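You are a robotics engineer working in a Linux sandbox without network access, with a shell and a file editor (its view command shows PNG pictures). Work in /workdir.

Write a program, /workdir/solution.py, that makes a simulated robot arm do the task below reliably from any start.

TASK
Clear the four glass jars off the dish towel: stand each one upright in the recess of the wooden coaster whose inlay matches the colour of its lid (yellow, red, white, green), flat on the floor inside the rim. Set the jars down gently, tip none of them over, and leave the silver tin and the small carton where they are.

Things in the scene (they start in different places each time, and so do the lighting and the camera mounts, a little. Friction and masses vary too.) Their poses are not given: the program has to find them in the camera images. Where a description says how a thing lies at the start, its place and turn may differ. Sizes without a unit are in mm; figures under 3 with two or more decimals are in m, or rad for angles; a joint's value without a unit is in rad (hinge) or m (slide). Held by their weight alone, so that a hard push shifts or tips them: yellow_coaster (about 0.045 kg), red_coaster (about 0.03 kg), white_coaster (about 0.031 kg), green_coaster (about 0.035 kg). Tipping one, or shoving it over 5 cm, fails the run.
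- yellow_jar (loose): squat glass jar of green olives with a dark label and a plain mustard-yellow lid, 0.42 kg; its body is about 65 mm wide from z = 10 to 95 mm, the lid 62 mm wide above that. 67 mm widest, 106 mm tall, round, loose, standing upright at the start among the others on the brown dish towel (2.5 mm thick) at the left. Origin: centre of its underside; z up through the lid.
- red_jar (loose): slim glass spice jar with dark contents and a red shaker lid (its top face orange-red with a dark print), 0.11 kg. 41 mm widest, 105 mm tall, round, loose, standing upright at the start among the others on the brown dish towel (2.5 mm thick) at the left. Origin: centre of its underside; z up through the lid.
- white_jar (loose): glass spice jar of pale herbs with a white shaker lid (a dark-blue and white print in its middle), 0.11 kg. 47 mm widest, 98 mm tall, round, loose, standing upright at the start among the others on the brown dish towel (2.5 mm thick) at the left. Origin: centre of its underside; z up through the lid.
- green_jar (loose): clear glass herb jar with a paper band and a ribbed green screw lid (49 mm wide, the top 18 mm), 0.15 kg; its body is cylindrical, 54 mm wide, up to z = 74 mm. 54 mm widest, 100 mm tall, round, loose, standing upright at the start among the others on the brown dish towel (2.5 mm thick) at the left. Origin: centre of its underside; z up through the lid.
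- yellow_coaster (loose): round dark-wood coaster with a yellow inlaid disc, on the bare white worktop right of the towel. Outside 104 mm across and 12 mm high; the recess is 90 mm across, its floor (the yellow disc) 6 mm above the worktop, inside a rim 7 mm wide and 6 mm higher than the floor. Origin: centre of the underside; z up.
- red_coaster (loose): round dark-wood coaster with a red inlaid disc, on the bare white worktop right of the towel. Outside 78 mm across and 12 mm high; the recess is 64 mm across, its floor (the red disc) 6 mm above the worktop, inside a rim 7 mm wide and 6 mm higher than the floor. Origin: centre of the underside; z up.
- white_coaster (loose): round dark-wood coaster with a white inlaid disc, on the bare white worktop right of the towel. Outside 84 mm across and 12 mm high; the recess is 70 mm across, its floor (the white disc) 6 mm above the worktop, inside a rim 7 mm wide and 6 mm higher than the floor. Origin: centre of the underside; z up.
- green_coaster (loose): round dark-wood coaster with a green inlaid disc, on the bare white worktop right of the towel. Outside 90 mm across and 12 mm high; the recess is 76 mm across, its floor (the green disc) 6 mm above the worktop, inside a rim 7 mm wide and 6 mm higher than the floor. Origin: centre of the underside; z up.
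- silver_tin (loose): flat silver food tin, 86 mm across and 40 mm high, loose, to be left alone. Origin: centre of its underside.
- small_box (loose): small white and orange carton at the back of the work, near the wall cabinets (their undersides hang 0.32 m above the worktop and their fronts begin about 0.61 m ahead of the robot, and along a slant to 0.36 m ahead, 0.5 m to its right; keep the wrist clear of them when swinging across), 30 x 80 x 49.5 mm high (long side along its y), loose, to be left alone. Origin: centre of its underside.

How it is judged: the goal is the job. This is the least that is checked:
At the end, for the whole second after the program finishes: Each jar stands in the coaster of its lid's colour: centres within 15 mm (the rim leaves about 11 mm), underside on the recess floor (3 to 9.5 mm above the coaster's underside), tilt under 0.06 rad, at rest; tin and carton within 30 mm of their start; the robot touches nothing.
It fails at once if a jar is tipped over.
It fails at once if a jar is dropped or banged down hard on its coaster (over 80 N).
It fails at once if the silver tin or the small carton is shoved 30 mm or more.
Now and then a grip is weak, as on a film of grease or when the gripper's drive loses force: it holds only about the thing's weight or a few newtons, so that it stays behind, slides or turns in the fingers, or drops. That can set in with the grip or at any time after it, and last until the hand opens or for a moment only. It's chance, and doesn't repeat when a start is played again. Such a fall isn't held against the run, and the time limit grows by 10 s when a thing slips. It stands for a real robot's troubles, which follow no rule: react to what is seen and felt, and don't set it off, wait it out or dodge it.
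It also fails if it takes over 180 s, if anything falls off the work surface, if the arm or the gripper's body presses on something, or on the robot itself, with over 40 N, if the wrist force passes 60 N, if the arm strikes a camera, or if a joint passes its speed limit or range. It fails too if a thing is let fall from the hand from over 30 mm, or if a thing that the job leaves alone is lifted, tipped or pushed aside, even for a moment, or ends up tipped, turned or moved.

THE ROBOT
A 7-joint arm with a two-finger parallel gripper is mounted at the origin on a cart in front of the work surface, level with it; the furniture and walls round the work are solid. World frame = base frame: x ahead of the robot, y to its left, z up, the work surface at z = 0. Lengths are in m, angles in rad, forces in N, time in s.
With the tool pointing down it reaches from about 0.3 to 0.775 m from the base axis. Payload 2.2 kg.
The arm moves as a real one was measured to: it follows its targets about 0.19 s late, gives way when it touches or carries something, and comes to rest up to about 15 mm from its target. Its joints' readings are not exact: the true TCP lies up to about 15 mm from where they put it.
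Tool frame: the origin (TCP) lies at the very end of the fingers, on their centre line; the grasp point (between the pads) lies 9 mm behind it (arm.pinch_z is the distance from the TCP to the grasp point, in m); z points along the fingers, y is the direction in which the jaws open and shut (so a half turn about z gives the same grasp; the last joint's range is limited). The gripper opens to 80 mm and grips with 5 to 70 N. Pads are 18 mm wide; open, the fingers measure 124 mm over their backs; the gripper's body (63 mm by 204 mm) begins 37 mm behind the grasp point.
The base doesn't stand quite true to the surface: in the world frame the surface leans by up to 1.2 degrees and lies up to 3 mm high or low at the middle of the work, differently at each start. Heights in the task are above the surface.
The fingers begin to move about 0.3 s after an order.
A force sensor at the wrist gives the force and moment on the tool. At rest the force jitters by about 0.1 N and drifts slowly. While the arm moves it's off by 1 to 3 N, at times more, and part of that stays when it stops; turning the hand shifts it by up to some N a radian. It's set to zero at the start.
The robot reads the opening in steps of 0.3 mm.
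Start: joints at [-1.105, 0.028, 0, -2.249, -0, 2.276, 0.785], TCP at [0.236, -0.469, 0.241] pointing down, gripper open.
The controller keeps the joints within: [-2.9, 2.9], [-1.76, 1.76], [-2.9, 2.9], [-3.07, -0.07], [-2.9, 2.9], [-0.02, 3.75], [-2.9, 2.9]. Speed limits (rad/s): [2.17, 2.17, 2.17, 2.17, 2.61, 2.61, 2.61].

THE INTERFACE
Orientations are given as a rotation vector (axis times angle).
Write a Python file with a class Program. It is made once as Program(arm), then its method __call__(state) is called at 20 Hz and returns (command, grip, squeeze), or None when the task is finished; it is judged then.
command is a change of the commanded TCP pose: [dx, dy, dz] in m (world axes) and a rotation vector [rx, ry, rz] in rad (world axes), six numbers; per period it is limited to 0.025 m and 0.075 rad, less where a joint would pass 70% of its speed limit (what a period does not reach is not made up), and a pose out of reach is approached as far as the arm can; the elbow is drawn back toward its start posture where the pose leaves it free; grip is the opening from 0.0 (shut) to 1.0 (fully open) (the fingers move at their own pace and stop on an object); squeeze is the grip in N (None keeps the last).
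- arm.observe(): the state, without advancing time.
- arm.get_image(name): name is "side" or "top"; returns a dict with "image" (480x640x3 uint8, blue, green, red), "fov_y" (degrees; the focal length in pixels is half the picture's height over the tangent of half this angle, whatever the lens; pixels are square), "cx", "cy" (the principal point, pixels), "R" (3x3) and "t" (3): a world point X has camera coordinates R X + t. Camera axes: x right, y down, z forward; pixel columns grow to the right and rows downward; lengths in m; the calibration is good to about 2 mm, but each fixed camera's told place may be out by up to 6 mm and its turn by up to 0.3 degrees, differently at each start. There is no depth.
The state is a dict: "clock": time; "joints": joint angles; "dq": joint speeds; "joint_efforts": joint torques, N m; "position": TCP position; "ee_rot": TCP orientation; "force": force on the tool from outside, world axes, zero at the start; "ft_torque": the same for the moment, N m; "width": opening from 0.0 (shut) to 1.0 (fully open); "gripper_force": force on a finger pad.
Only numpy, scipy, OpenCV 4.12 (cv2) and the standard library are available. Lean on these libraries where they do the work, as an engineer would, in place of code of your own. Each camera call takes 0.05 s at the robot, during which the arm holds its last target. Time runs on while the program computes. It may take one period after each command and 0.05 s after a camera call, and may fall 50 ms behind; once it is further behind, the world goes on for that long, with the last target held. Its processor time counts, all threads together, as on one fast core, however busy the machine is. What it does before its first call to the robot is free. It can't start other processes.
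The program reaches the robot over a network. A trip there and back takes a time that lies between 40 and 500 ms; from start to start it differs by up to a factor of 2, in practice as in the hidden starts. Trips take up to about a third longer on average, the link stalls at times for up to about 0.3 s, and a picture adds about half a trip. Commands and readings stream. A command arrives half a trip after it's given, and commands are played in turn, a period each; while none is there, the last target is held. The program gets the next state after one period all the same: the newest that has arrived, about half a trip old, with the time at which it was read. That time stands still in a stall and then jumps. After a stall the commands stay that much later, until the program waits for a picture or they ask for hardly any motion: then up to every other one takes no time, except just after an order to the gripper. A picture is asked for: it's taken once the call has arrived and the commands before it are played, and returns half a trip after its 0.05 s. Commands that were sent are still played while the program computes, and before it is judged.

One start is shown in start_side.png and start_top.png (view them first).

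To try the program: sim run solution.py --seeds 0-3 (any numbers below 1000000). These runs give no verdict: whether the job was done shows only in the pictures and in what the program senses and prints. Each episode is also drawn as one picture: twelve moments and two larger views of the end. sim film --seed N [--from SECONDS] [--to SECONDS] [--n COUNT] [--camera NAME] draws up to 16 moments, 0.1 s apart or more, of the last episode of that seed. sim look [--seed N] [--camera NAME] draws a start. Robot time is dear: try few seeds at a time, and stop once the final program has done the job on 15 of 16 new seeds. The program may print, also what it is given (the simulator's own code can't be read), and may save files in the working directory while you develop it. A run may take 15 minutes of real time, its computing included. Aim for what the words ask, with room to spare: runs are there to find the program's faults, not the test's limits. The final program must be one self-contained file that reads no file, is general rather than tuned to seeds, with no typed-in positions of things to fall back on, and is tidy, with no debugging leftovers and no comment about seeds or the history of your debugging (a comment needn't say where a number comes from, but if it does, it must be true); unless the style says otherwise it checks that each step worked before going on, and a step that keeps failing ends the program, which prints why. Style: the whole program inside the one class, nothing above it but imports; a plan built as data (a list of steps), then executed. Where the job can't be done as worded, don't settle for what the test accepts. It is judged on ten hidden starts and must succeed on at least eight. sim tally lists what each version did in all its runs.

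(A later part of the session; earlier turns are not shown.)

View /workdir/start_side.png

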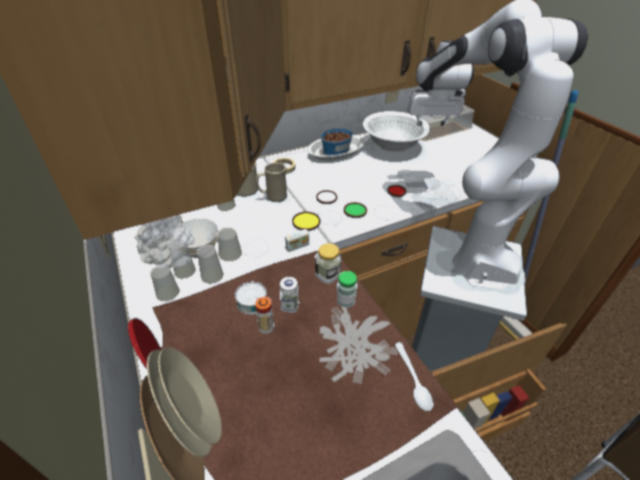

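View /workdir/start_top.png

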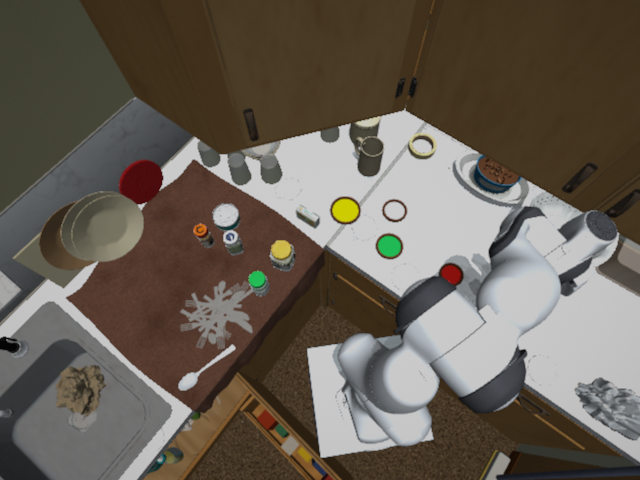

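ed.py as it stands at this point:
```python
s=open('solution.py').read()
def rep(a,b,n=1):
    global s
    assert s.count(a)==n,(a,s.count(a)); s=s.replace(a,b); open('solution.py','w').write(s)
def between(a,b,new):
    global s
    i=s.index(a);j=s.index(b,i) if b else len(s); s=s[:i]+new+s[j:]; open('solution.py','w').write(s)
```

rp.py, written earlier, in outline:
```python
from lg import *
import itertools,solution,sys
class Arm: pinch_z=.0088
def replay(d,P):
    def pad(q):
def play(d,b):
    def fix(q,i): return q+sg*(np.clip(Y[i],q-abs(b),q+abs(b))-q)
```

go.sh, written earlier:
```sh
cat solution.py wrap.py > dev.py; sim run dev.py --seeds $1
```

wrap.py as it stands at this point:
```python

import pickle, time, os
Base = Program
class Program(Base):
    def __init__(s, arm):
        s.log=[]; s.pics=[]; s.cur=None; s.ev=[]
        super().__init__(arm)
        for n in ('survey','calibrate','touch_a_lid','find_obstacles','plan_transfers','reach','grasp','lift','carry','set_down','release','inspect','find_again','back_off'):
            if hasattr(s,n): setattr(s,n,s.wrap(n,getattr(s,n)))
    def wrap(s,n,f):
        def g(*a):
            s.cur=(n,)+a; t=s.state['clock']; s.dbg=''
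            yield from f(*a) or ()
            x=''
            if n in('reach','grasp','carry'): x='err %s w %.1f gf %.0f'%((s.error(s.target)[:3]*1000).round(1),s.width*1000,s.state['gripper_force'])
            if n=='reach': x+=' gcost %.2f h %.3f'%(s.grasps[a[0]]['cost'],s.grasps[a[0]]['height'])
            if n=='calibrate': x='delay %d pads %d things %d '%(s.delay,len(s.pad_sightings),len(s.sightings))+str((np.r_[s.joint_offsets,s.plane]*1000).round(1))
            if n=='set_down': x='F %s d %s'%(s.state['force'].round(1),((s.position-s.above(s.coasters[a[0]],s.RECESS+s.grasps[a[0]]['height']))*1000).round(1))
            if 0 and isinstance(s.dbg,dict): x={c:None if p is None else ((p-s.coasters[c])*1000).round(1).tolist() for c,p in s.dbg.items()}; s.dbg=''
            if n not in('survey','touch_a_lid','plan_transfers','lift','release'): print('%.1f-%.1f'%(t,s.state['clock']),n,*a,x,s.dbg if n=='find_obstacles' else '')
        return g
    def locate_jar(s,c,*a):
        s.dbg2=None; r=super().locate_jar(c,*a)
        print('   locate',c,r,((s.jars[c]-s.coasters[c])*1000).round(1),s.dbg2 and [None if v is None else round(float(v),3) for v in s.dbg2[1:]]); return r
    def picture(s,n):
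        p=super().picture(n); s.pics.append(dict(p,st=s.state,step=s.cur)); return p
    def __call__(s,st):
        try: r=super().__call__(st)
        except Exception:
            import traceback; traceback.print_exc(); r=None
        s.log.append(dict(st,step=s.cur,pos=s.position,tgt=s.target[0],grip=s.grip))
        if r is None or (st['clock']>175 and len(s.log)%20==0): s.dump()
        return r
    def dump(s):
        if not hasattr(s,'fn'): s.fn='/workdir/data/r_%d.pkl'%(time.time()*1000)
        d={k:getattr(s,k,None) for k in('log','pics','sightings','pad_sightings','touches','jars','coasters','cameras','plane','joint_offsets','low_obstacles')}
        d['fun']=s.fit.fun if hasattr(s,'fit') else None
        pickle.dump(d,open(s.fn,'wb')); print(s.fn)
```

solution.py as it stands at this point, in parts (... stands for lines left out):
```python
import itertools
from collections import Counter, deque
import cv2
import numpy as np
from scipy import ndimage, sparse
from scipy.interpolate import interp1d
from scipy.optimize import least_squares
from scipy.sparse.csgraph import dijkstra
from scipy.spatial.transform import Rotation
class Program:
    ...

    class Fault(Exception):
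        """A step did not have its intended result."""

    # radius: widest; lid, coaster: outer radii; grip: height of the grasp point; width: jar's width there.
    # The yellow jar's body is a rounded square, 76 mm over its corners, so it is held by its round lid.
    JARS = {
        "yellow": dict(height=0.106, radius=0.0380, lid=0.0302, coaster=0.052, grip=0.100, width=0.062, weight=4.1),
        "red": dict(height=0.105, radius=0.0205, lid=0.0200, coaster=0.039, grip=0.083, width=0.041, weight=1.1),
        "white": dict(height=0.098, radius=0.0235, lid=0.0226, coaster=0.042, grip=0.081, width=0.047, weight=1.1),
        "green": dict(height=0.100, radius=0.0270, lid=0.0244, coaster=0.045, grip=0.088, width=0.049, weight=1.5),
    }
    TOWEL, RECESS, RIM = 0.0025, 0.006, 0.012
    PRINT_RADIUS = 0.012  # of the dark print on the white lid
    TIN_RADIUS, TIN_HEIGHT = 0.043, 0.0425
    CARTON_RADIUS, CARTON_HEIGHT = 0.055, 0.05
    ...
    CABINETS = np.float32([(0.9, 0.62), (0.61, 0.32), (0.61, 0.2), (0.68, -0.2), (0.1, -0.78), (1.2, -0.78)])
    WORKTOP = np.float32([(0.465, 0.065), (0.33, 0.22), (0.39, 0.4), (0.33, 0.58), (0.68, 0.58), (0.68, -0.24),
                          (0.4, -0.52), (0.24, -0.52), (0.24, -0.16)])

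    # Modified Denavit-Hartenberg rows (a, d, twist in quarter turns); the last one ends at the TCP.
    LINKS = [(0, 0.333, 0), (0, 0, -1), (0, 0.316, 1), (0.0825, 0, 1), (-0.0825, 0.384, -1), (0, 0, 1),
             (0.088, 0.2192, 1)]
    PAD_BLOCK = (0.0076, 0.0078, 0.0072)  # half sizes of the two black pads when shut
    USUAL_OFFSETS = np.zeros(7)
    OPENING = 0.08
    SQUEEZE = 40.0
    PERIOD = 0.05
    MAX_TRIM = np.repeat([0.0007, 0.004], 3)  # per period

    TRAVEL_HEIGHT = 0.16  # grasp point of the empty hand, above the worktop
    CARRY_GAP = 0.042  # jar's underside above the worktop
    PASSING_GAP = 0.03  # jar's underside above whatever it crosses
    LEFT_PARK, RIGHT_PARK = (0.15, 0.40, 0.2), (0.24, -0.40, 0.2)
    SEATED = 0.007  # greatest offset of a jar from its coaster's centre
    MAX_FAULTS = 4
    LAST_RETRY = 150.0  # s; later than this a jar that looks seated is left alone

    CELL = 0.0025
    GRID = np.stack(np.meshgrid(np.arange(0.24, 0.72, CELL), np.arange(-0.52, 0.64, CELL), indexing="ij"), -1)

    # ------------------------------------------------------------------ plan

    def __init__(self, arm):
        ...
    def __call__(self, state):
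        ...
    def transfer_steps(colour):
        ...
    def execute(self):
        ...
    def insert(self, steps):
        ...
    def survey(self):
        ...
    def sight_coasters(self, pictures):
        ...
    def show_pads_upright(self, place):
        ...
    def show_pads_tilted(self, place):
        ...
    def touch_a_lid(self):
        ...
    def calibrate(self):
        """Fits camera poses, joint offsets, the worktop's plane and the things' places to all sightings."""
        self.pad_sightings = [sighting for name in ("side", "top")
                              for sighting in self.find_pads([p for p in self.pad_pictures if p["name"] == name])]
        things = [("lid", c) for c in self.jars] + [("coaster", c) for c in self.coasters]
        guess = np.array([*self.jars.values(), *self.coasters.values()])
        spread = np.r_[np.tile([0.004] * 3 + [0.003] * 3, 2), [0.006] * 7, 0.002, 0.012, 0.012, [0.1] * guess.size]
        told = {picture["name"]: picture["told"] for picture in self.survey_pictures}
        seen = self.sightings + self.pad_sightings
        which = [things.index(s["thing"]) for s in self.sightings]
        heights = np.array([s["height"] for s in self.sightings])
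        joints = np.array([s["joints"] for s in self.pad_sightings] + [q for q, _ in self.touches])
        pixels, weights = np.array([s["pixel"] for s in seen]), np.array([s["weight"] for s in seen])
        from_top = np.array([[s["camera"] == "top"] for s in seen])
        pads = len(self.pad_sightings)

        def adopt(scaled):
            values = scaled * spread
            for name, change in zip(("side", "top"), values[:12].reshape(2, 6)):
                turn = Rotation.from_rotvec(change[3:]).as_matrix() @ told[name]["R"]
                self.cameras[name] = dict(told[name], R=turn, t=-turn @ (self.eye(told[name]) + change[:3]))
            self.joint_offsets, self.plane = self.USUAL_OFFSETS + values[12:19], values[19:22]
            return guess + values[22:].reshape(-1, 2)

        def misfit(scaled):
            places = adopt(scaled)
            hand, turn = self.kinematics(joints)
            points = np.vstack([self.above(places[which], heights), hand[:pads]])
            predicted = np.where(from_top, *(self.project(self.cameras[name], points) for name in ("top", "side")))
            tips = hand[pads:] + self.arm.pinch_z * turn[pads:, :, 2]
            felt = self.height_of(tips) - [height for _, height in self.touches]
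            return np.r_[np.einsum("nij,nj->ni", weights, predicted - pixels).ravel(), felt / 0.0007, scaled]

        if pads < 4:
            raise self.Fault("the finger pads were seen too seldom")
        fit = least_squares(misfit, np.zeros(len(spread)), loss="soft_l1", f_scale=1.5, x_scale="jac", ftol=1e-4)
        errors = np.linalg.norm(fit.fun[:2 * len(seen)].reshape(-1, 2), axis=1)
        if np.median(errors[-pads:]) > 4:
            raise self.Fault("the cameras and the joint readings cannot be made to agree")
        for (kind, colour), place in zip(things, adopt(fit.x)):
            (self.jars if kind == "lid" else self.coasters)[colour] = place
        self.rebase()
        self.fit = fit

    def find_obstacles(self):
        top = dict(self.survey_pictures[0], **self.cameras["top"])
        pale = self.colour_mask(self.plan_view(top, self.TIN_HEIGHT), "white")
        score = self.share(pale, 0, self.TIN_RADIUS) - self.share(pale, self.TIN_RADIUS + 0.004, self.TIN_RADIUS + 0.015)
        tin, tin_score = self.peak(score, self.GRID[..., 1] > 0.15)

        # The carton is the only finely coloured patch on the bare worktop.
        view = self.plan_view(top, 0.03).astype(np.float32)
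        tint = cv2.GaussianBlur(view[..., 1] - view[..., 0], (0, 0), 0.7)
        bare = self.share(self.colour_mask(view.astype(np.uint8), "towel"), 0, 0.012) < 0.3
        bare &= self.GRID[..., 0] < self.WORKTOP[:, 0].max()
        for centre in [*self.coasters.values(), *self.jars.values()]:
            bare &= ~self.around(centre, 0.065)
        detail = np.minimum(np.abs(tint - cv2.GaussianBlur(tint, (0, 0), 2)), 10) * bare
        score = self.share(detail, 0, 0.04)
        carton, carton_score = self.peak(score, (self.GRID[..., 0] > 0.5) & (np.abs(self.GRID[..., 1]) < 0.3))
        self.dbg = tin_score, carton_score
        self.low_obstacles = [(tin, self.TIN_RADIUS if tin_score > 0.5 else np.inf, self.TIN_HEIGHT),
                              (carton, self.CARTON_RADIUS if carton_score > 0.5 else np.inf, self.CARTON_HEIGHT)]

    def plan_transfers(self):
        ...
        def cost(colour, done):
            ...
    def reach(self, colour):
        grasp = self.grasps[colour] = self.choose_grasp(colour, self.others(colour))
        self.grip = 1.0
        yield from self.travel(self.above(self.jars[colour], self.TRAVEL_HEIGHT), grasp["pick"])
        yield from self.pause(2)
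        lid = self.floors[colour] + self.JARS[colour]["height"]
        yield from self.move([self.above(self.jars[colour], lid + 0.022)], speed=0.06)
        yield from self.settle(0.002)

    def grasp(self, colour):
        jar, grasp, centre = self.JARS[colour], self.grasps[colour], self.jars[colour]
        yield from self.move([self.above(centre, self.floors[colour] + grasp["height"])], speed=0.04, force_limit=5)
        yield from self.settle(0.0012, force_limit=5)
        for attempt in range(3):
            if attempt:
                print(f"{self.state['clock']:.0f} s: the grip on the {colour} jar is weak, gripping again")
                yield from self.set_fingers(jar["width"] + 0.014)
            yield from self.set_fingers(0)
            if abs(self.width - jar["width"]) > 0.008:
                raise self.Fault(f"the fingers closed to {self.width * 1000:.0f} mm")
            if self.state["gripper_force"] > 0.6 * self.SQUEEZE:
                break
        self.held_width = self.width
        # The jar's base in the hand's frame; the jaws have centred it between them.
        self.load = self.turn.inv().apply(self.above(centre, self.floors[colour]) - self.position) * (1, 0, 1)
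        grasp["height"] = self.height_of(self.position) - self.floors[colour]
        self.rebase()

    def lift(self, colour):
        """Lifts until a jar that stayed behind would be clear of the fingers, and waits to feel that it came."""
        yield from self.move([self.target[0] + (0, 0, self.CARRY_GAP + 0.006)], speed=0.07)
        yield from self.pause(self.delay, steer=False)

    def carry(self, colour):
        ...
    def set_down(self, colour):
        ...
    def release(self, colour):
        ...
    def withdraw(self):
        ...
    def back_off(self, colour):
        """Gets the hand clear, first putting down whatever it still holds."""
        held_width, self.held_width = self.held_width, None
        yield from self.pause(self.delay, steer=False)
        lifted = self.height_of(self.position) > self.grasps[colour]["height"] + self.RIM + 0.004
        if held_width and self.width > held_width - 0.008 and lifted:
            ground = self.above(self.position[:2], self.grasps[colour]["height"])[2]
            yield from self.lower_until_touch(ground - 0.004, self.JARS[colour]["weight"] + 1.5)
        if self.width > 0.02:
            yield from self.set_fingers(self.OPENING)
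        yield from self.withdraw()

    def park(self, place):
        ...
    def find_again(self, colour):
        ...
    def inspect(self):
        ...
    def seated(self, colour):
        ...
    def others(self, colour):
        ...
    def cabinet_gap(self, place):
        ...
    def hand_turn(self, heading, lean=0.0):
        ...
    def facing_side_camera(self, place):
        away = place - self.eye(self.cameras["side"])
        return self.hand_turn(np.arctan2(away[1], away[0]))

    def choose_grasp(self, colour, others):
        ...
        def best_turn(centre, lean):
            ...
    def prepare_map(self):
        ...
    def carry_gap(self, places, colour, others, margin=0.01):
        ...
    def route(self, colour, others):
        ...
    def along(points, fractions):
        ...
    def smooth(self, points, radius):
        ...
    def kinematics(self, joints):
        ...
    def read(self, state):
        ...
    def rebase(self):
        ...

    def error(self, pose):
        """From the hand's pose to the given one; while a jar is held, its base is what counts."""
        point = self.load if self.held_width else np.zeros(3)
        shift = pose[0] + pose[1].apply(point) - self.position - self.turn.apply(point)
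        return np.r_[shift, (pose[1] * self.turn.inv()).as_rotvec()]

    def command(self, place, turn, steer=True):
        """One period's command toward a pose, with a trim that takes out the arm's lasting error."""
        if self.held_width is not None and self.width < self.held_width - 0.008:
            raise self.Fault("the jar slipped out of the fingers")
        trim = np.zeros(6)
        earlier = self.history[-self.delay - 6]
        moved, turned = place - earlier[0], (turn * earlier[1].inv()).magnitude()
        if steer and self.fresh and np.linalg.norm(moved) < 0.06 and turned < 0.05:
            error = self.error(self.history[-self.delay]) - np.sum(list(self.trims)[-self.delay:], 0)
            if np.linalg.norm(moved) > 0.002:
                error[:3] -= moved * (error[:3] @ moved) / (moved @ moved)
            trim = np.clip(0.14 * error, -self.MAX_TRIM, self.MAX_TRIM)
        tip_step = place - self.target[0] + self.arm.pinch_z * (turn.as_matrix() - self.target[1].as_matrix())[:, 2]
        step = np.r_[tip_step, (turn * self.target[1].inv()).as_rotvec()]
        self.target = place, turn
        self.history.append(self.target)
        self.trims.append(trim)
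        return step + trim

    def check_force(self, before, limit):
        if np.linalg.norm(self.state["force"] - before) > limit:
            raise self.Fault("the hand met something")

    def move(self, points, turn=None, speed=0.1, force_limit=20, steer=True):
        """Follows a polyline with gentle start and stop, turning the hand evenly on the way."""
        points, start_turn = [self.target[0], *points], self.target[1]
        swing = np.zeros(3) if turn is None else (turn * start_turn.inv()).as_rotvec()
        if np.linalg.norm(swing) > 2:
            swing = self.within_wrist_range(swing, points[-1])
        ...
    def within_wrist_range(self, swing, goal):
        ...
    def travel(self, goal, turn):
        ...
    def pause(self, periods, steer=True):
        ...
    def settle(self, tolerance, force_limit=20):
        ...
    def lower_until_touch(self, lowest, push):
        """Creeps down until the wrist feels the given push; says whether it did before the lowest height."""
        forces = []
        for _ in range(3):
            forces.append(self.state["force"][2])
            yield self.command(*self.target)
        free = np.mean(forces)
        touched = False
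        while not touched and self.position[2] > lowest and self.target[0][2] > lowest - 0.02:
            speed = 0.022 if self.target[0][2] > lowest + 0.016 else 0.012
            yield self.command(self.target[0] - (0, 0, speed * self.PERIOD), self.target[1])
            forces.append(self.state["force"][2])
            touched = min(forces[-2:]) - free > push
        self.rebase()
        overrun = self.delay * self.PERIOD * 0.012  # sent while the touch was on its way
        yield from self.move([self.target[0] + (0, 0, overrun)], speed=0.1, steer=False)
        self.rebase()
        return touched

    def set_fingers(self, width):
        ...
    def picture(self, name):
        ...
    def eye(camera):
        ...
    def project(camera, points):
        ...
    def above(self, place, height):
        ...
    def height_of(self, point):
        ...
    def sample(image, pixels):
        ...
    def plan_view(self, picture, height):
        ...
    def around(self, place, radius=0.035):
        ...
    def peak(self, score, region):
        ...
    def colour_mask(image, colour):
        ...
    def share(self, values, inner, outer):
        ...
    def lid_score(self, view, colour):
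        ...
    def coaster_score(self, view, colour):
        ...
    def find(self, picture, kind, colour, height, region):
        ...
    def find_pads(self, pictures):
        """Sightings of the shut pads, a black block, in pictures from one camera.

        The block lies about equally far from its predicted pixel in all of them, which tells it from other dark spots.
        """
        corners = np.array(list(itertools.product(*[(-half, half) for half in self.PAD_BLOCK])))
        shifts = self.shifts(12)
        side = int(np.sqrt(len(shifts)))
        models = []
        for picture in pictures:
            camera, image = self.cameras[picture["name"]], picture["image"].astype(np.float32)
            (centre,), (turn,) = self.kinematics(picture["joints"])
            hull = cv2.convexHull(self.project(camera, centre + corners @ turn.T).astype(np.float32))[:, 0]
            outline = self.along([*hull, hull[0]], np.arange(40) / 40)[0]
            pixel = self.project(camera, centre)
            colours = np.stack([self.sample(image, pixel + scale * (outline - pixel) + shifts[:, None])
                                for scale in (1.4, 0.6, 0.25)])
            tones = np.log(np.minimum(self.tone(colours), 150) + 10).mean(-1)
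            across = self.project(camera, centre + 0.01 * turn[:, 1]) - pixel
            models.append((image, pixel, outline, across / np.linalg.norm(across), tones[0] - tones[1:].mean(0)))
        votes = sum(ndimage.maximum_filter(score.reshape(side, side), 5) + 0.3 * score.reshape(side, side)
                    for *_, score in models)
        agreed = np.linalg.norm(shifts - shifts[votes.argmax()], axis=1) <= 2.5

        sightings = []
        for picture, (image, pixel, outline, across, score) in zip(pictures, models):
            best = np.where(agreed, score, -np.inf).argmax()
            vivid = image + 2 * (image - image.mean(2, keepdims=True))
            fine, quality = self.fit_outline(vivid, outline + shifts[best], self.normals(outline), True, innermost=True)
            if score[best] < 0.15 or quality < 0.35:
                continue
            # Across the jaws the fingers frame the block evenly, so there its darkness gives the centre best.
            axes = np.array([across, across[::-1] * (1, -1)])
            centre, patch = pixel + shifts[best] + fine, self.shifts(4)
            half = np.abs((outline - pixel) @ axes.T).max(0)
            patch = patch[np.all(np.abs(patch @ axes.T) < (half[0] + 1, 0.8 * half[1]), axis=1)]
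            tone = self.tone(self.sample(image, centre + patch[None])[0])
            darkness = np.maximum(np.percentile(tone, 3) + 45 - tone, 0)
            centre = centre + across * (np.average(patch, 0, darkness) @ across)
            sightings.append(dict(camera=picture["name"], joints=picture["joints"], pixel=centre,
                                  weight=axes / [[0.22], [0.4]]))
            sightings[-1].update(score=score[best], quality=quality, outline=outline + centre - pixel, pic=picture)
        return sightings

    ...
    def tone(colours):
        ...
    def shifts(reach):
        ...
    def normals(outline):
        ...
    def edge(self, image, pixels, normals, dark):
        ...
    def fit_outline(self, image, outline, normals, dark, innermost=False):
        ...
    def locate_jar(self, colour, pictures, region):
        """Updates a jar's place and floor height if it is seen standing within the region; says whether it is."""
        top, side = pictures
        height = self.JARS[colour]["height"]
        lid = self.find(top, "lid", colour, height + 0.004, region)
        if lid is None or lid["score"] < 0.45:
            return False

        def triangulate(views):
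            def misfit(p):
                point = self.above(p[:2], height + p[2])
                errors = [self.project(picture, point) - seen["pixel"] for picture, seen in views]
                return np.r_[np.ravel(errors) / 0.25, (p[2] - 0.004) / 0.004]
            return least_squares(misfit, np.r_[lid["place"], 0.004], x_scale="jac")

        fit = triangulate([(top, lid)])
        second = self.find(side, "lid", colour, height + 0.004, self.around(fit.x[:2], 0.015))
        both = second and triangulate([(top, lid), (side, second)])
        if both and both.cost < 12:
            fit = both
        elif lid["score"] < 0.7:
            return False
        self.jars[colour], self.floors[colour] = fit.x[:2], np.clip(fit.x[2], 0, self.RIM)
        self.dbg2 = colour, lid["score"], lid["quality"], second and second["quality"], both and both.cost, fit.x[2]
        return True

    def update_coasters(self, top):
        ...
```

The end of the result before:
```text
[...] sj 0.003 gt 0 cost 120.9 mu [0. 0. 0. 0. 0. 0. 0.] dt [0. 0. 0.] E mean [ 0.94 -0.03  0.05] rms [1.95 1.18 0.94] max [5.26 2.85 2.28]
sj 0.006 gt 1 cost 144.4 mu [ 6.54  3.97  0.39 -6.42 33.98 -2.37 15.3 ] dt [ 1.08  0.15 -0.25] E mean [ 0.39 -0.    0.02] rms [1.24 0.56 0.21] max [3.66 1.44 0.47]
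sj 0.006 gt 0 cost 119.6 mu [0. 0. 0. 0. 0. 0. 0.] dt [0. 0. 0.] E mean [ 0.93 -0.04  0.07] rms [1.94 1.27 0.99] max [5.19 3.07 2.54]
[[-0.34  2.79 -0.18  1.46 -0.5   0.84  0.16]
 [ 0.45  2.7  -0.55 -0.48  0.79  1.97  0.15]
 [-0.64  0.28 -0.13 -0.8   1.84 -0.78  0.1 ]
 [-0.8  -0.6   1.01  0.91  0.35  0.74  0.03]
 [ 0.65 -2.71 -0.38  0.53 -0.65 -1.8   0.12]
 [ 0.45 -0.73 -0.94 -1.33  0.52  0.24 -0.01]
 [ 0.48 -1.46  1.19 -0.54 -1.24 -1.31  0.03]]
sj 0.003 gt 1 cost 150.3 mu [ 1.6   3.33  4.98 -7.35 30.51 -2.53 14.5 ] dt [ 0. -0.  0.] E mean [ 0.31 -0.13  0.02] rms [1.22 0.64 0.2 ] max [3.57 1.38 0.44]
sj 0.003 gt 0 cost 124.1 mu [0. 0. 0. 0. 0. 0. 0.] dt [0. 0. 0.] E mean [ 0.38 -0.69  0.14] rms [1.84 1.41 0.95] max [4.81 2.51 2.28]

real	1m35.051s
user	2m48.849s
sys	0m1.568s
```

```bash
cd /workdir; python3 - <<'E'
from ed import *
rep("USUAL_OFFSETS = np.zeros(7)","USUAL_OFFSETS = np.array([2, 3.5, 4.5, -7, 31, -2.5, 0]) / 1000  # rad, measured for this arm; refined in each run")
rep("[0.006] * 7","[0.003] * 4 + [0.005] * 3")
E
sh go.sh 7-12 | grep -v -e ' reach' -e ' grasp .* err' -e find_obst
```

```text
seed 7: ran (104.28 s, 1.81 s of it while the program computed)
  peaks (forces smoothed over 0.04 s; joint_speed as a share of its limit): {'wrist_N': 7.06, 'joint_speed': 0.65}
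  printed:
    10.3-10.3 calibrate delay 8 pads 7 things 16 [ 3.   3.7  5.4 -6.2 32.2 -4.5 -0.   0.7  3.9 14.1] 
    18.2-18.2 calibrate delay 8 pads 9 things 20 [ 3.   3.5  5.5 -6.  31.8 -2.5  0.   0.9  3.7 14.2] 
    28.7-32.4 carry yellow err [ 1.2 -0.6  4.8] w 62.4 gf 35 
    32.4-35.9 set_down yellow F [-1.4  0.6  3. ] d [ 3.6 -1.8 -0.9] 
    46.5-50.4 carry green err [ 2.3 -1.2  2.1] w 47.8 gf 40 
    50.4-53.8 set_down green F [-1.7 -0.   3.8] d [ 3.7 -1.8  0.1] 
    65.5-69.8 carry red err [-0.  -2.8  0.4] w 39.7 gf 40 
    69.8-73.1 set_down red F [-1.3 -0.1  3.2] d [ 3.8 -0.7 -0. ] 
    84.3-92.1 carry white err [ 1.2 -1.6  1.9] w 45.0 gf 40 
    92.1-95.7 set_down white F [-1.1  0.2  3.4] d [ 1.2 -1.2 -1.8] 
       locate yellow True [3.7 0.9] [0.976, 0.938, 0.729, 0.962, 0.006]
       locate red True [2.7 0.7] [0.812, 0.875, 0.833, 0.089, 0.005]
       locate white True [0.9 1.2] [1.0, 1.0, 1.0, 0.308, 0.006]
       locate green True [ 4.5 -0.1] [0.992, 0.771, 0.75, 0.335, 0.003]
    All four jars stand in their coasters.
    98.5-102.7 inspect  
    /workdir/data/r_1799225046417.pkl
seed 8: ran (110.33 s, 1.88 s of it while the program computed)
  peaks (forces smoothed over 0.04 s; joint_speed as a share of its limit): {'wrist_N': 6.4, 'joint_speed': 0.7}
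  printed:
    10.6-10.6 calibrate delay 8 pads 7 things 16 [  1.5   3.1   4.   -7.2  32.1  -4.1   0.    0.2 -11.   -1.5] 
    19.1-19.1 calibrate delay 8 pads 9 things 20 [ 1.3  2.4  3.8 -7.7 32.4 -2.8  0.  -0.3 -9.9 -3.3] 
    30.9-37.7 carry yellow err [-1.3 -2.   2.1] w 62.9 gf 35 
    37.7-41.8 set_down yellow F [-0.7  1.1  3.9] d [ 1.6 -1.7 -0.8] 
    54.5-58.8 carry white err [ 1.5 -0.2 -0.6] w 45.8 gf 38 
    58.8-62.4 set_down white F [ 0.4 -0.4  3.4] d [ 0.9 -0.7 -0.9] 
    73.6-78.6 carry green err [ 0.2 -2.  -0.2] w 47.8 gf 40 
    78.6-81.9 set_down green F [ 0.1 -0.1  2.9] d [ 3.5 -0.4  0.2] 
    93.5-98.8 carry red err [ 2.3 -1.9  0.5] w 39.7 gf 40 
    98.8-102.1 set_down red F [-0.2 -0.1  4. ] d [ 2.7 -1.7 -1.8] 
       locate yellow True [1.1 1.1] [0.989, 0.875, 1.0, 0.41, 0.006]
       locate red True [1.8 0.4] [0.898, 0.875, 0.812, 2.144, 0.004]
       locate white True [1.4 0.7] [1.0, 1.0, None, None, 0.004]
       locate green True [2.4 2. ] [0.995, 0.708, 0.708, 0.076, 0.004]
    All four jars stand in their coasters.
    104.9-108.7 inspect  
    /workdir/data/r_1799225072518.pkl
seed 9: ran (104.18 s, 2.28 s of it while the program computed)
  peaks (forces smoothed over 0.04 s; joint_speed as a share of its limit): {'wrist_N': 7.25, 'joint_speed': 0.69}
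  printed:
    10.2-10.2 calibrate delay 7 pads 7 things 15 [  2.8   2.9   5.3  -6.6  32.2  -5.2   0.   -1.3 -18.9  -6.4] 
    17.9-17.9 calibrate delay 7 pads 9 things 19 [  2.7   2.4   5.3  -6.3  32.3  -3.8  -0.   -1.5 -18.2  -8.2] 
    29.6-32.9 carry red err [ 1.7 -0.8  0.3] w 40.0 gf 40 
    32.9-36.1 set_down red F [-1.   0.4  2.6] d [ 4.1 -0.2  0.7] 
    47.3-52.2 carry white err [-0.8 -2.   0.4] w 46.5 gf 38 
    52.2-55.4 set_down white F [-0.8  0.5  3.5] d [ 2.8 -1.9 -0.3] 
    67.3-73.4 carry yellow err [ 2.4 -0.8  1.6] w 66.4 gf 35 
    73.4-77.2 set_down yellow F [-1.2  0.7  4.4] d [ 4.3 -3.6 -1.6] 
    88.7-93.0 carry green err [ 1.4 -1.9 -2.8] w 47.8 gf 30 
    93.0-96.5 set_down green F [-1.4  0.4  3.1] d [ 3.2 -0.9 -1.6] 
       locate yellow True [ 3.7 -0.1] [0.976, 0.938, 0.833, 0.35, 0.006]
       locate red True [2.7 0.2] [0.883, 0.833, 0.771, 0.025, 0.005]
       locate white True [2.5 0.3] [1.0, 1.0, 0.917, 0.405, 0.007]
       locate green True [3.5 0.8] [0.995, 0.833, 0.812, 0.01, 0.004]
    All four jars stand in their coasters.
    99.3-102.5 inspect  
    /workdir/data/r_1799225066379.pkl
seed 10: ran (114.03 s, 2.02 s of it while the program computed)
  peaks (forces smoothed over 0.04 s; joint_speed as a share of its limit): {'wrist_N': 6.25, 'joint_speed': 0.68}
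  printed:
    12.0-12.0 calibrate delay 10 pads 7 things 16 [ 1.6  4.5  4.  -8.4 31.7 -4.6  0.  -0.1 -8.6  5.8] 
    20.6-20.6 calibrate delay 10 pads 9 things 20 [ 1.5  4.4  3.9 -8.4 31.7 -2.1 -0.   0.2 -9.7  7. ] 
    33.2-38.4 carry green err [-1.  -2.7  0.7] w 48.0 gf 20 
    38.4-41.9 set_down green F [-0.2 -0.5  1.4] d [ 2.8 -1.6 -2.5] 
    54.1-58.4 carry red err [ 0.3 -2.5  3.1] w 40.0 gf 40 
    58.4-62.4 set_down red F [-1.2 -0.5  4.5] d [-1.7  0.1 -0.4] 
    73.9-79.6 carry yellow err [-0.8 -2.4  1.3] w 60.8 gf 40 
    79.6-83.6 set_down yellow F [-1.3 -0.4  3.3] d [ 3.1 -0.5  1.3] 
    94.7-101.6 carry white err [-0.6 -2.3 -0.2] w 45.3 gf 38 
    101.6-104.9 set_down white F [-0.8  0.3  4.3] d [ 1.7 -3.2  0.6] 
       locate yellow True [1.1 2.3] [0.982, 0.771, 0.771, 0.292, 0.005]
       locate red True [-0.6  0.8] [0.741, 0.854, 0.812, 0.046, 0.003]
       locate white True [ 3.3 -2.7] [1.0, 1.0, None, None, 0.004]
       locate green True [1.7 2.2] [0.995, 0.729, 0.771, 1.008, 0.005]
    All four jars stand in their coasters.
    107.9-112.3 inspect  
    /workdir/data/r_1799225086148.pkl
seed 11: ran (107.23 s, 2.26 s of it while the program computed)
  peaks (forces smoothed over 0.04 s; joint_speed as a share of its limit): {'wrist_N': 6.62, 'joint_speed': 0.7}
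  printed:
    10.6-10.6 calibrate delay 7 pads 7 things 15 [ 2.9  2.8  5.4 -7.5 31.2 -2.6 -0.  -1.2  1.7 -6.8] 
    18.9-18.9 calibrate delay 7 pads 9 things 18 [ 2.6  2.   5.1 -8.  30.  -1.1  0.  -2.4  6.  -9. ] 
    30.1-34.0 carry yellow err [-2.1 -1.   0.8] w 60.8 gf 40 
    34.0-38.0 set_down yellow F [-0.9  0.4  3.6] d [ 1.4 -0.9 -0.6] 
    48.2-54.8 carry white err [-1.2 -1.7  0.1] w 46.0 gf 38 
    54.8-58.3 set_down white F [-0.3  0.7  3.6] d [ 2.7 -1.9 -1. ] 
    70.4-74.4 carry red err [-0.  -2.5  0.6] w 40.0 gf 40 
    74.4-77.8 set_down red F [-0.5 -0.4  3.6] d [ 3.2  0.3 -0.3] 
    89.4-95.2 carry green err [ 2.1 -1.2 -0.4] w 47.5 gf 39 
    95.2-98.7 set_down green F [-1.   0.4  4.7] d [ 2.6 -2.6 -2.4] 
       locate yellow True [1.2 0.2] [0.974, 0.708, 0.688, 0.027, 0.004]
       locate red True [1.9 1.2] [0.761, 0.771, 0.792, 30.563, 0.004]
       locate white True [ 3.1 -0.7] [1.0, 1.0, 1.0, 0.626, 0.007]
       locate green True [0.4 0.3] [0.982, 0.729, 0.646, 0.706, 0.002]
    All four jars stand in their coasters.
    101.4-105.6 inspect  
    /workdir/data/r_1799225214872.pkl
seed 12: ran (112.67 s, 1.74 s of it while the program computed)
  peaks (forces smoothed over 0.04 s; joint_speed as a share of its limit): {'wrist_N': 6.6, 'joint_speed': 0.62}
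  printed:
    11.7-11.7 calibrate delay 9 pads 7 things 16 [  2.3   3.8   4.6  -7.   30.4  -3.   -0.    0.4   7.  -12. ] 
    20.0-20.0 calibrate delay 9 pads 9 things 19 [  2.2   4.    4.4  -7.2  29.3  -2.6  -0.    0.9   7.5 -10.2] 
    31.1-36.3 carry white err [-1.  -2.2  0.2] w 45.0 gf 40 
    36.3-40.0 set_down white F [-1.2  0.4  4. ] d [ 4.3 -2.7  0.5] 
    51.5-55.5 carry yellow err [-0.5 -2.5  3.8] w 60.8 gf 38 
    55.5-59.7 set_down yellow F [-1.9 -0.2  3.1] d [ 3.3 -0.4 -0.6] 
    72.2-79.9 carry green err [-2.2 -1.1  0.6] w 47.5 gf 40 
    79.9-83.5 set_down green F [-1.6  0.6  3.5] d [ 2.9 -2.9 -1.1] 
    95.8-101.0 carry red err [-1.1 -2.   0. ] w 40.0 gf 40 
    101.0-104.4 set_down red F [-1.1  0.   3.1] d [ 3.3 -0.9  0.9] 
       locate yellow True [3.6 0.8] [0.95, 0.917, 0.854, 0.051, 0.005]
       locate red True [3.4 0.9] [0.863, 0.771, 0.875, 0.029, 0.003]
       locate white True [ 4.8 -0.6] [1.0, 1.0, 0.979, 0.242, 0.006]
       locate green True [ 4.  -2.4] [0.993, 0.812, 0.75, 0.03, 0.003]
    All four jars stand in their coasters.
    107.4-111.0 inspect  
    /workdir/data/r_1799225222345.pkl
seed 7 drawn, picture: /workdir/pics/film_28_7.png
seed 8 drawn, picture: /workdir/pics/film_28_8.png
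seed 9 drawn, picture: /workdir/pics/film_28_9.png
seed 10 drawn, picture: /workdir/pics/film_28_10.png
seed 11 drawn, picture: /workdir/pics/film_28_11.png
seed 12 drawn, picture: /workdir/pics/film_28_12.png
6 run
```

```bash
cd /workdir; cat > t9.py <<'E'
from rp import *
p=solution.Program(Arm())
for k,c in((-2,'white'),(8,'green'),(9,'yellow')):
    d=load(k);p.joint_offsets=d['joint_offsets'];p.plane=d['plane']
    a=[l for l in d['log'] if l['step']==('lift',c)][0];p.read(a)
    lid=[s for s in d['sightings'] if s['thing']==('lid',c)][0];cam=d['cameras']['top']
    from scipy.optimize import least_squares
    xy=least_squares(lambda q:p.project(cam,p.above(q,lid['height']))-lid['pixel'],lid['place']).x
    b=p.turn.inv().apply(p.above(xy,.0025)-p.position);print(c,'load',b*1000);b[1]=0
    L=[l for l in d['log'] if l['step'] in(('set_down',c),('release',c))]
    for l in L[:-25:5]:
        p.read(l);print(l['step'][0],(p.position+p.turn.apply(b)-p.above(d['coasters'][c],.006))*1000,(p.position-p.above(d['coasters'][c],.09))[:2]*1000,l['force'],'%.0f'%(l['width']*80))
    print('end',(d['jars'][c]-d['coasters'][c])*1000)
E
python3 t9.py
```

```text
white load [ 0.5 -1.1 81.5]
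set_down [ 1.4  1.6 35.9] [0.4 0.9] [-0.2 -0.2 -0.9] 46
set_down [ 0.6 -0.2 35.9] [-0.2 -0.6] [ 0.1 -0.2 -1.1] 46
set_down [-0.1 -1.3 35.9] [-0.6 -1.5] [-0.1  0.2 -0.9] 46
set_down [-0.6 -1.5 35.3] [-1.  -1.5] [-0.1 -0.2 -0.6] 46
set_down [-2.7 -0.1 30.6] [-2.3 -0.3] [ 0.6  0.5 -0.9] 46
set_down [-4.3  1.4 25.5] [-3.2  0.9] [ 0.4 -0.1 -0.9] 46
set_down [-5.   2.4 20.9] [-3.5  1.6] [ 0.3  0.  -1.1] 46
set_down [-3.6  1.8 16. ] [-2.3  1.2] [ 0.3  0.1 -1. ] 46
set_down [-1.5  0.4 10.5] [-0.8  0.3] [ 0.2 -0.1 -0.6] 46
set_down [ 0.8 -1.   7.2] [ 0.9 -0.8] [ 0.1 -0.3 -0.7] 46
set_down [ 2.1 -1.8  4.5] [ 1.7 -1.3] [ 0.3 -0.  -0.8] 46
set_down [ 2.6 -2.1  1.7] [ 2.1 -1.5] [-0.   0.2 -0.9] 46
set_down [ 2.9 -2.2 -0.9] [ 2.2 -1.6] [-0.3  0.2  0.2] 46
set_down [ 3.2 -2.3 -0.9] [ 2.4 -1.7] [-0.3  0.5  1.9] 46
release [ 3.6 -2.6 -1. ] [ 2.7 -1.9] [-0.3  0.7  3.6] 46
release [ 3.9 -2.7 -1. ] [ 2.9 -2. ] [-0.5  0.7  5.5] 46
release [ 3.9 -2.7 -1.1] [ 2.9 -2. ] [-0.8  1.   6.4] 46
release [ 3.8 -2.4 -1.4] [ 2.9 -1.8] [ 0.3 -0.4  0.7] 51
release [ 1.8 -1.1 -5.4] [ 1.3 -0.7] [ 0.1 -0.2  0.3] 74
release [ 1.5 -1.  -5.9] [ 1.1 -0.7] [0.  0.1 0.1] 77
release [ 1.5 -1.  -5.9] [ 1.1 -0.7] [0.3 0.1 0.2] 77
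end [ 3.1 -0.7]
green load [ 0.1 -1.6 88.6]
set_down [-2.5  1.2 33.9] [-3.3  1.7] [-0.2  0.3 -1.7] 48
set_down [-2.2  4.2 33.8] [-2.9  4.2] [-0.5  0.4 -1.4] 48
set_down [-1.3  4.8 34.6] [-1.8  4.2] [-0.6  0.1 -1.4] 48
set_down [-0.6  4.2 34.7] [-1.1  3.3] [-0.3  0.3 -1.3] 48
set_down [-1.5  3.6 30.4] [-1.5  2.4] [-0.1 -0.  -2. ] 48
set_down [-2.9  3.2 24.3] [-2.1  1.7] [-0.5  0.6 -1.4] 48
set_down [-3.9  3.  20.1] [-2.5  1.3] [-0.3  0.2 -1.4] 48
set_down [-4.3  1.8 14.7] [-2.5  0.3] [-0.5  0.  -1.4] 48
set_down [-3.   0.1  9.7] [-1.6 -0.7] [-0.6  0.1 -1.6] 48
set_down [-0.8 -1.4  6.4] [ 0.1 -1.6] [-0.5  0.2 -1.5] 48
set_down [ 1.  -2.1  3.8] [ 1.3 -2. ] [-0.2  0.2 -1.9] 48
set_down [ 2.1 -2.1  0.9] [ 2.1 -1.8] [-0.4  0.6 -1.7] 48
set_down [ 3.3 -2.2  0.2] [ 2.9 -1.8] [-0.7  0.3  0.6] 48
set_down [ 4.  -2.1  0.1] [ 3.4 -1.8] [-1.3  0.2  2.5] 48
release [ 4.6 -2.1  0.1] [ 3.8 -1.8] [-1.9  0.3  4.5] 48
release [ 4.7 -2.   0.1] [ 3.9 -1.8] [-2.1  0.2  6. ] 48
release [ 4.7 -2.   0. ] [ 3.9 -1.8] [-2.3  0.2  6.8] 48
release [ 3.7 -0.8 -2.2] [ 3.2 -0.7] [-0.7 -0.   0.1] 61
release [ 3.1 -0.1 -4.1] [ 2.8 -0.1] [-0.5  0.1 -0.5] 78
release [ 3.  -0.4 -4.1] [ 2.7 -0.3] [-0.5  0.3 -0.4] 79
release [ 3.  -0.4 -4.1] [ 2.7 -0.3] [-0.3  0.3 -0.3] 79
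end [ 4.5 -0.1]
yellow load [-0.5 -0.1 97.2]
set_down [-2.1  0.5 34.4] [-1.   1.5] [-0.2  0.1 -3.8] 66
set_down [-1.1  1.7 34.4] [-0.1  2.1] [-0.6 -0.1 -4.1] 66
set_down [ 0.3  1.8 34.9] [1.2 1.9] [-0.4  0.  -3.7] 66
set_down [ 0.8  1.8 34.4] [1.6 1.5] [-0.3 -0.2 -3.9] 66
set_down [-0.8  2.9 29.8] [0.5 1.8] [-0.1 -0.2 -3.6] 66
set_down [-2.7  3.5 24.8] [-0.6  1.8] [-0.2 -0.3 -3.3] 66
set_down [-3.7  3.5 20.3] [-1.2  1.5] [ 0.1 -0.2 -3.5] 66
set_down [-2.4  1.8 15. ] [-0.3  0.2] [-0.4 -0.  -3.8] 66
set_down [-0.5 -0.1  9.8] [ 0.9 -1.1] [-0.3  0.3 -3.5] 66
set_down [ 1.5 -1.5  6.5] [ 2.3 -2.1] [-0.6  0.3 -3.5] 66
set_down [ 2.7 -2.2  3.8] [ 3.1 -2.6] [-0.4 -0.  -3.6] 66
set_down [ 3.2 -2.3  1.1] [ 3.4 -2.6] [-0.1 -0.3 -3.6] 66
set_down [ 3.7 -2.5 -1.3] [ 3.7 -2.8] [-0.5 -0.1 -2. ] 66
set_down [ 4.1 -2.7 -1.4] [ 3.9 -3. ] [-0.9  0.1 -0.2] 66
set_down [ 4.7 -3.  -1.5] [ 4.3 -3.3] [-0.9  0.2  1.5] 66
set_down [ 5.1 -3.2 -1.6] [ 4.5 -3.5] [-1.3  0.3  3.9] 66
release [ 5.3 -3.3 -1.7] [ 4.6 -3.5] [-1.4  0.7  6.9] 66
release [ 5.4 -3.3 -1.7] [ 4.6 -3.5] [-0.9  0.6  7. ] 66
release [ 5.5 -3.3 -1.7] [ 4.7 -3.5] [ 0.1 -0.4  1. ] 69
release [ 2.8 -1.  -5.6] [ 2.7 -1.7] [-0.3  0.1 -0.2] 80
release [ 2.5 -0.9 -6.1] [ 2.5 -1.6] [-0.3  0.3 -0.1] 80
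end [ 3.7 -0.1]
```

```bash
cd /workdir; python3 - <<'E'
from ed import *
import re
rep("        self.fit = fit\n","")
rep("        self.dbg = tin_score, carton_score\n","")
rep('''        self.dbg2 = colour, lid["score"], lid["quality"], second and second["quality"], both and both.cost, fit.x[2]\n''',"")
rep("            sightings[-1].update(score=score[best], quality=quality, outline=outline + centre - pixel, pic=picture)\n","")
rep("grip=0.100,","grip=0.101,")
rep("LAST_RETRY = 150.0","LAST_RETRY = 140.0")
rep('''> 0.6 * self.SQUEEZE:
                break
''','''> 0.78 * self.SQUEEZE:
                break
        else:
            raise self.Fault("the grip stays weak")
''')
rep('''        lid = self.floors[colour] + self.JARS[colour]["height"]
        yield from self.move([self.above(self.jars[colour], lid + 0.022)], speed=0.06)''','''        tallest = self.floors[colour] + max(jar["height"] for jar in self.JARS.values())
        yield from self.move([self.above(self.jars[colour], tallest + 0.02)], speed=0.06)''')
rep('''        return self.hand_turn(np.arctan2(away[1], away[0]))''','''        wrist_limit = np.arctan2(place[1], place[0]) - 1.9
        return self.hand_turn(max(np.arctan2(away[1], away[0]), wrist_limit))''')
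rep("def command(self, place, turn, steer=True):","def command(self, place, turn, steer=1.0):")
rep("with a trim that takes out the arm's lasting error.","with a trim (of strength steer) that takes out the arm's lasting error.")
rep("np.sum(list(self.trims)[-self.delay:], 0)","np.sum(list(self.trims)[-self.delay - 3:], 0)")
rep("0.14 * error","0.16 * steer * error")
rep("steer=True","steer=1.0",2)
rep("steer=False","steer=0",4)
rep("(0, 0, speed * self.PERIOD), self.target[1])","(0, 0, speed * self.PERIOD), self.target[1], steer=0.4)")
rep("speed = 0.022 if self.target[0][2] > lowest + 0.016 else 0.012","speed = 0.02 if self.target[0][2] > lowest + 0.018 else 0.012")
w=open('wrap.py').read()
w=w.replace("s.dbg if n=='find_obstacles' else ''","[r for _,r,_ in s.low_obstacles] if n=='find_obstacles' else ''")
open('wrap.py','w').write(w)
E
sh go.sh 13-16 | grep -v -e ' reach.* err'  -e calibrate
```

```text
seed 13: ran (123.21 s, 1.88 s of it while the program computed)
  peaks (forces smoothed over 0.04 s; joint_speed as a share of its limit): {'wrist_N': 7.91, 'joint_speed': 0.6}
  printed:
    20.9-20.9 find_obstacles  [0.043, 0.055]
    29.0-32.4 grasp yellow err [0. 0. 0.] w 60.8 gf 40 
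    34.1-39.0 carry yellow err [-1.1 -2.   5.3] w 60.8 gf 40 
    39.0-43.2 set_down yellow F [-0.7  0.   3.6] d [ 1.5 -1.1 -0.1] 
    50.3-53.8 grasp red err [-0. -0.  0.] w 40.0 gf 40 
    55.4-61.6 carry red err [-0.8 -2.7  0.3] w 40.0 gf 40 
    61.6-65.4 set_down red F [-0.5  0.2  4.3] d [ 1.6 -2.  -0.2] 
    77 s: the grip on the white jar is weak, gripping again
    73.7-79.1 grasp white err [ 0. -0.  0.] w 46.5 gf 38 
    80.8-87.5 carry white err [ 0.6 -1.8 -0.6] w 46.5 gf 38 
    87.5-91.0 set_down white F [-1.   0.6  4.4] d [ 2.4 -2.7 -1.7] 
    98.7-104.5 grasp green err [-0. -0.  0.] w 47.5 gf 40 
    106.2-111.1 carry green err [ 2.1 -1.8 -0.1] w 47.5 gf 40 
    111.1-114.7 set_down green F [-0.2 -0.   2.9] d [ 2.5 -1.4 -0.9] 
       locate yellow True [ 2.8 -0.4] None
       locate red True [ 1.2 -2.3] None
       locate white True [ 0.3 -0.5] None
       locate green True [1.2 0.9] None
    All four jars stand in their coasters.
    117.5-121.6 inspect  
    /workdir/data/r_1799225486833.pkl
seed 14: ran (127.92 s, 2.09 s of it while the program computed)
  peaks (forces smoothed over 0.04 s; joint_speed as a share of its limit): {'wrist_N': 5.29, 'joint_speed': 0.7}
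  printed:
    19.1-19.1 find_obstacles  [0.043, 0.055]
    26.2-29.8 grasp white err [ 0. -0.  0.] w 44.8 gf 40 
    31.4-35.7 carry white err [ 0.5 -1.5  2. ] w 44.8 gf 40 
    35.7-39.2 set_down white F [-0.7  0.4  3.2] d [ 1.4 -0.8 -1.8] 
    46.7-49.7 grasp green err [-0.  0.  0.] w 47.5 gf 40 
    51.3-55.6 carry green err [-0.2 -2.4  5. ] w 47.5 gf 40 
    55.6-59.5 set_down green F [-0.6  0.5  3.4] d [-1.   0.1 -1. ] 
    66.5-69.0 grasp yellow err [0. 0. 0.] w 60.8 gf 40 
    70.6-75.3 carry yellow err [-2.6 -1.2  4.6] w 60.8 gf 40 
    75.3-79.5 set_down yellow F [-1.3 -0.3  2.4] d [ 1.1 -1.5  0.6] 
    86.4-89.8 grasp red err [-0. -0.  0.] w 40.2 gf 40 
    91.3-96.7 carry red err [ 1.4 -1.6 -0. ] w 40.2 gf 40 
    100 s, set_down red: the jar may be standing on the rim
    99.8-103.1 back_off red  
       locate red True [ 0.4 -0. ] None
    103.1-106.7 find_again red  
    111.2-114.2 grasp red err [-0. -0.  0.] w 40.0 gf 40 
    115.8-116.5 carry red err [ 1.3 -0.6  4.9] w 40.0 gf 40 
    116.5-119.9 set_down red F [-1.3 -0.2  3.3] d [ 0.5 -0.4 -1.2] 
       locate yellow True [1.1 0.1] None
       locate red True [0.4 0.1] None
       locate white True [ 2.  -0.4] None
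       locate green True [0.  0.2] None
    All four jars stand in their coasters.
    122.7-126.2 inspect  
    /workdir/data/r_1799225491610.pkl
seed 15: ran (118.82 s, 2.18 s of it while the program computed)
  peaks (forces smoothed over 0.04 s; joint_speed as a share of its limit): {'wrist_N': 7.11, 'joint_speed': 0.7}
  printed:
    22.4-22.4 find_obstacles  [0.043, 0.055]
    30.7-35.4 grasp green err [-0.  0.  0.] w 47.8 gf 40 
    37.1-41.4 carry green err [ 1.6 -1.6 -0.3] w 47.8 gf 40 
    41.4-45.0 set_down green F [-1.2  0.3  5. ] d [ 1.6 -0.4 -1.3] 
    52.8-55.4 grasp yellow err [ 0. -0.  0.] w 61.9 gf 36 
    57.0-64.0 carry yellow err [-1.1 -2.   2.5] w 61.9 gf 35 
    64.0-68.3 set_down yellow F [-1.1  1.4  5.1] d [ 2.4 -2.8 -3. ] 
    76.3-80.1 grasp white err [-0.  0.  0.] w 45.0 gf 39 
    81.8-86.9 carry white err [ 1.  -2.2  1.9] w 45.0 gf 39 
    86.9-90.8 set_down white F [-1.   0.5  3.8] d [ 2.3 -1.6 -1.9] 
    98.2-102.1 grasp red err [-0. -0.  0.] w 40.0 gf 40 
    103.8-106.7 carry red err [-2.6  0.2  2.4] w 40.0 gf 40 
    106.7-110.5 set_down red F [-1.6 -0.3  4.2] d [-0.7 -0.3 -0.9] 
       locate yellow True [2.5 0.2] None
       locate red True [-0.7  0.8] None
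       locate white True [2.5 0.9] None
       locate green True [1.7 1.8] None
    All four jars stand in their coasters.
    113.7-117.2 inspect  
    /workdir/data/r_1799225484447.pkl
seed 16: ran (117.24 s, 1.99 s of it while the program computed)
  peaks (forces smoothed over 0.04 s; joint_speed as a share of its limit): {'wrist_N': 5.93, 'joint_speed': 0.64}
  printed:
    20.3-20.3 find_obstacles  [0.043, 0.055]
    28.2-30.6 grasp yellow err [-0. -0.  0.] w 61.1 gf 37 
    32.3-38.7 carry yellow err [-2.9  0.5  2.3] w 61.1 gf 37 
    38.7-43.0 set_down yellow F [-0.6  0.8  3. ] d [-1.  -0.  -0.1] 
    51.0-54.8 grasp red err [-0. -0.  0.] w 39.7 gf 40 
    56.4-60.9 carry red err [ 0.7 -1.8  3.5] w 39.7 gf 40 
    60.9-64.9 set_down red F [-0.4  0.3  3.5] d [-0.3 -0.3 -0.1] 
    71.9-75.4 grasp white err [ 0. -0.  0.] w 44.8 gf 40 
    77.1-83.7 carry white err [-0.2 -2.2 -0.2] w 44.8 gf 40 
    83.7-87.4 set_down white F [-0.8  0.8  4.3] d [ 2.4 -2.  -0.2] 
    94.5-97.8 grasp green err [ 0. -0.  0.] w 47.8 gf 40 
    99.5-104.5 carry green err [-2.3 -0.   1.1] w 47.8 gf 40 
    104.5-108.6 set_down green F [-0.5  0.7  3.7] d [-0.5 -0.  -0.1] 
       locate yellow True [-0.6  1.5] None
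       locate red True [-1.2  1.6] None
       locate white True [ 3.  -0.4] None
       locate green True [1.2 1.1] None
    All four jars stand in their coasters.
    111.5-115.5 inspect  
    /workdir/data/r_1799225482598.pkl
seed 13 drawn, picture: /workdir/pics/film_32_13.png
seed 14 drawn, picture: /workdir/pics/film_32_14.png
seed 15 drawn, picture: /workdir/pics/film_32_15.png
seed 16 drawn, picture: /workdir/pics/film_32_16.png
4 run
```

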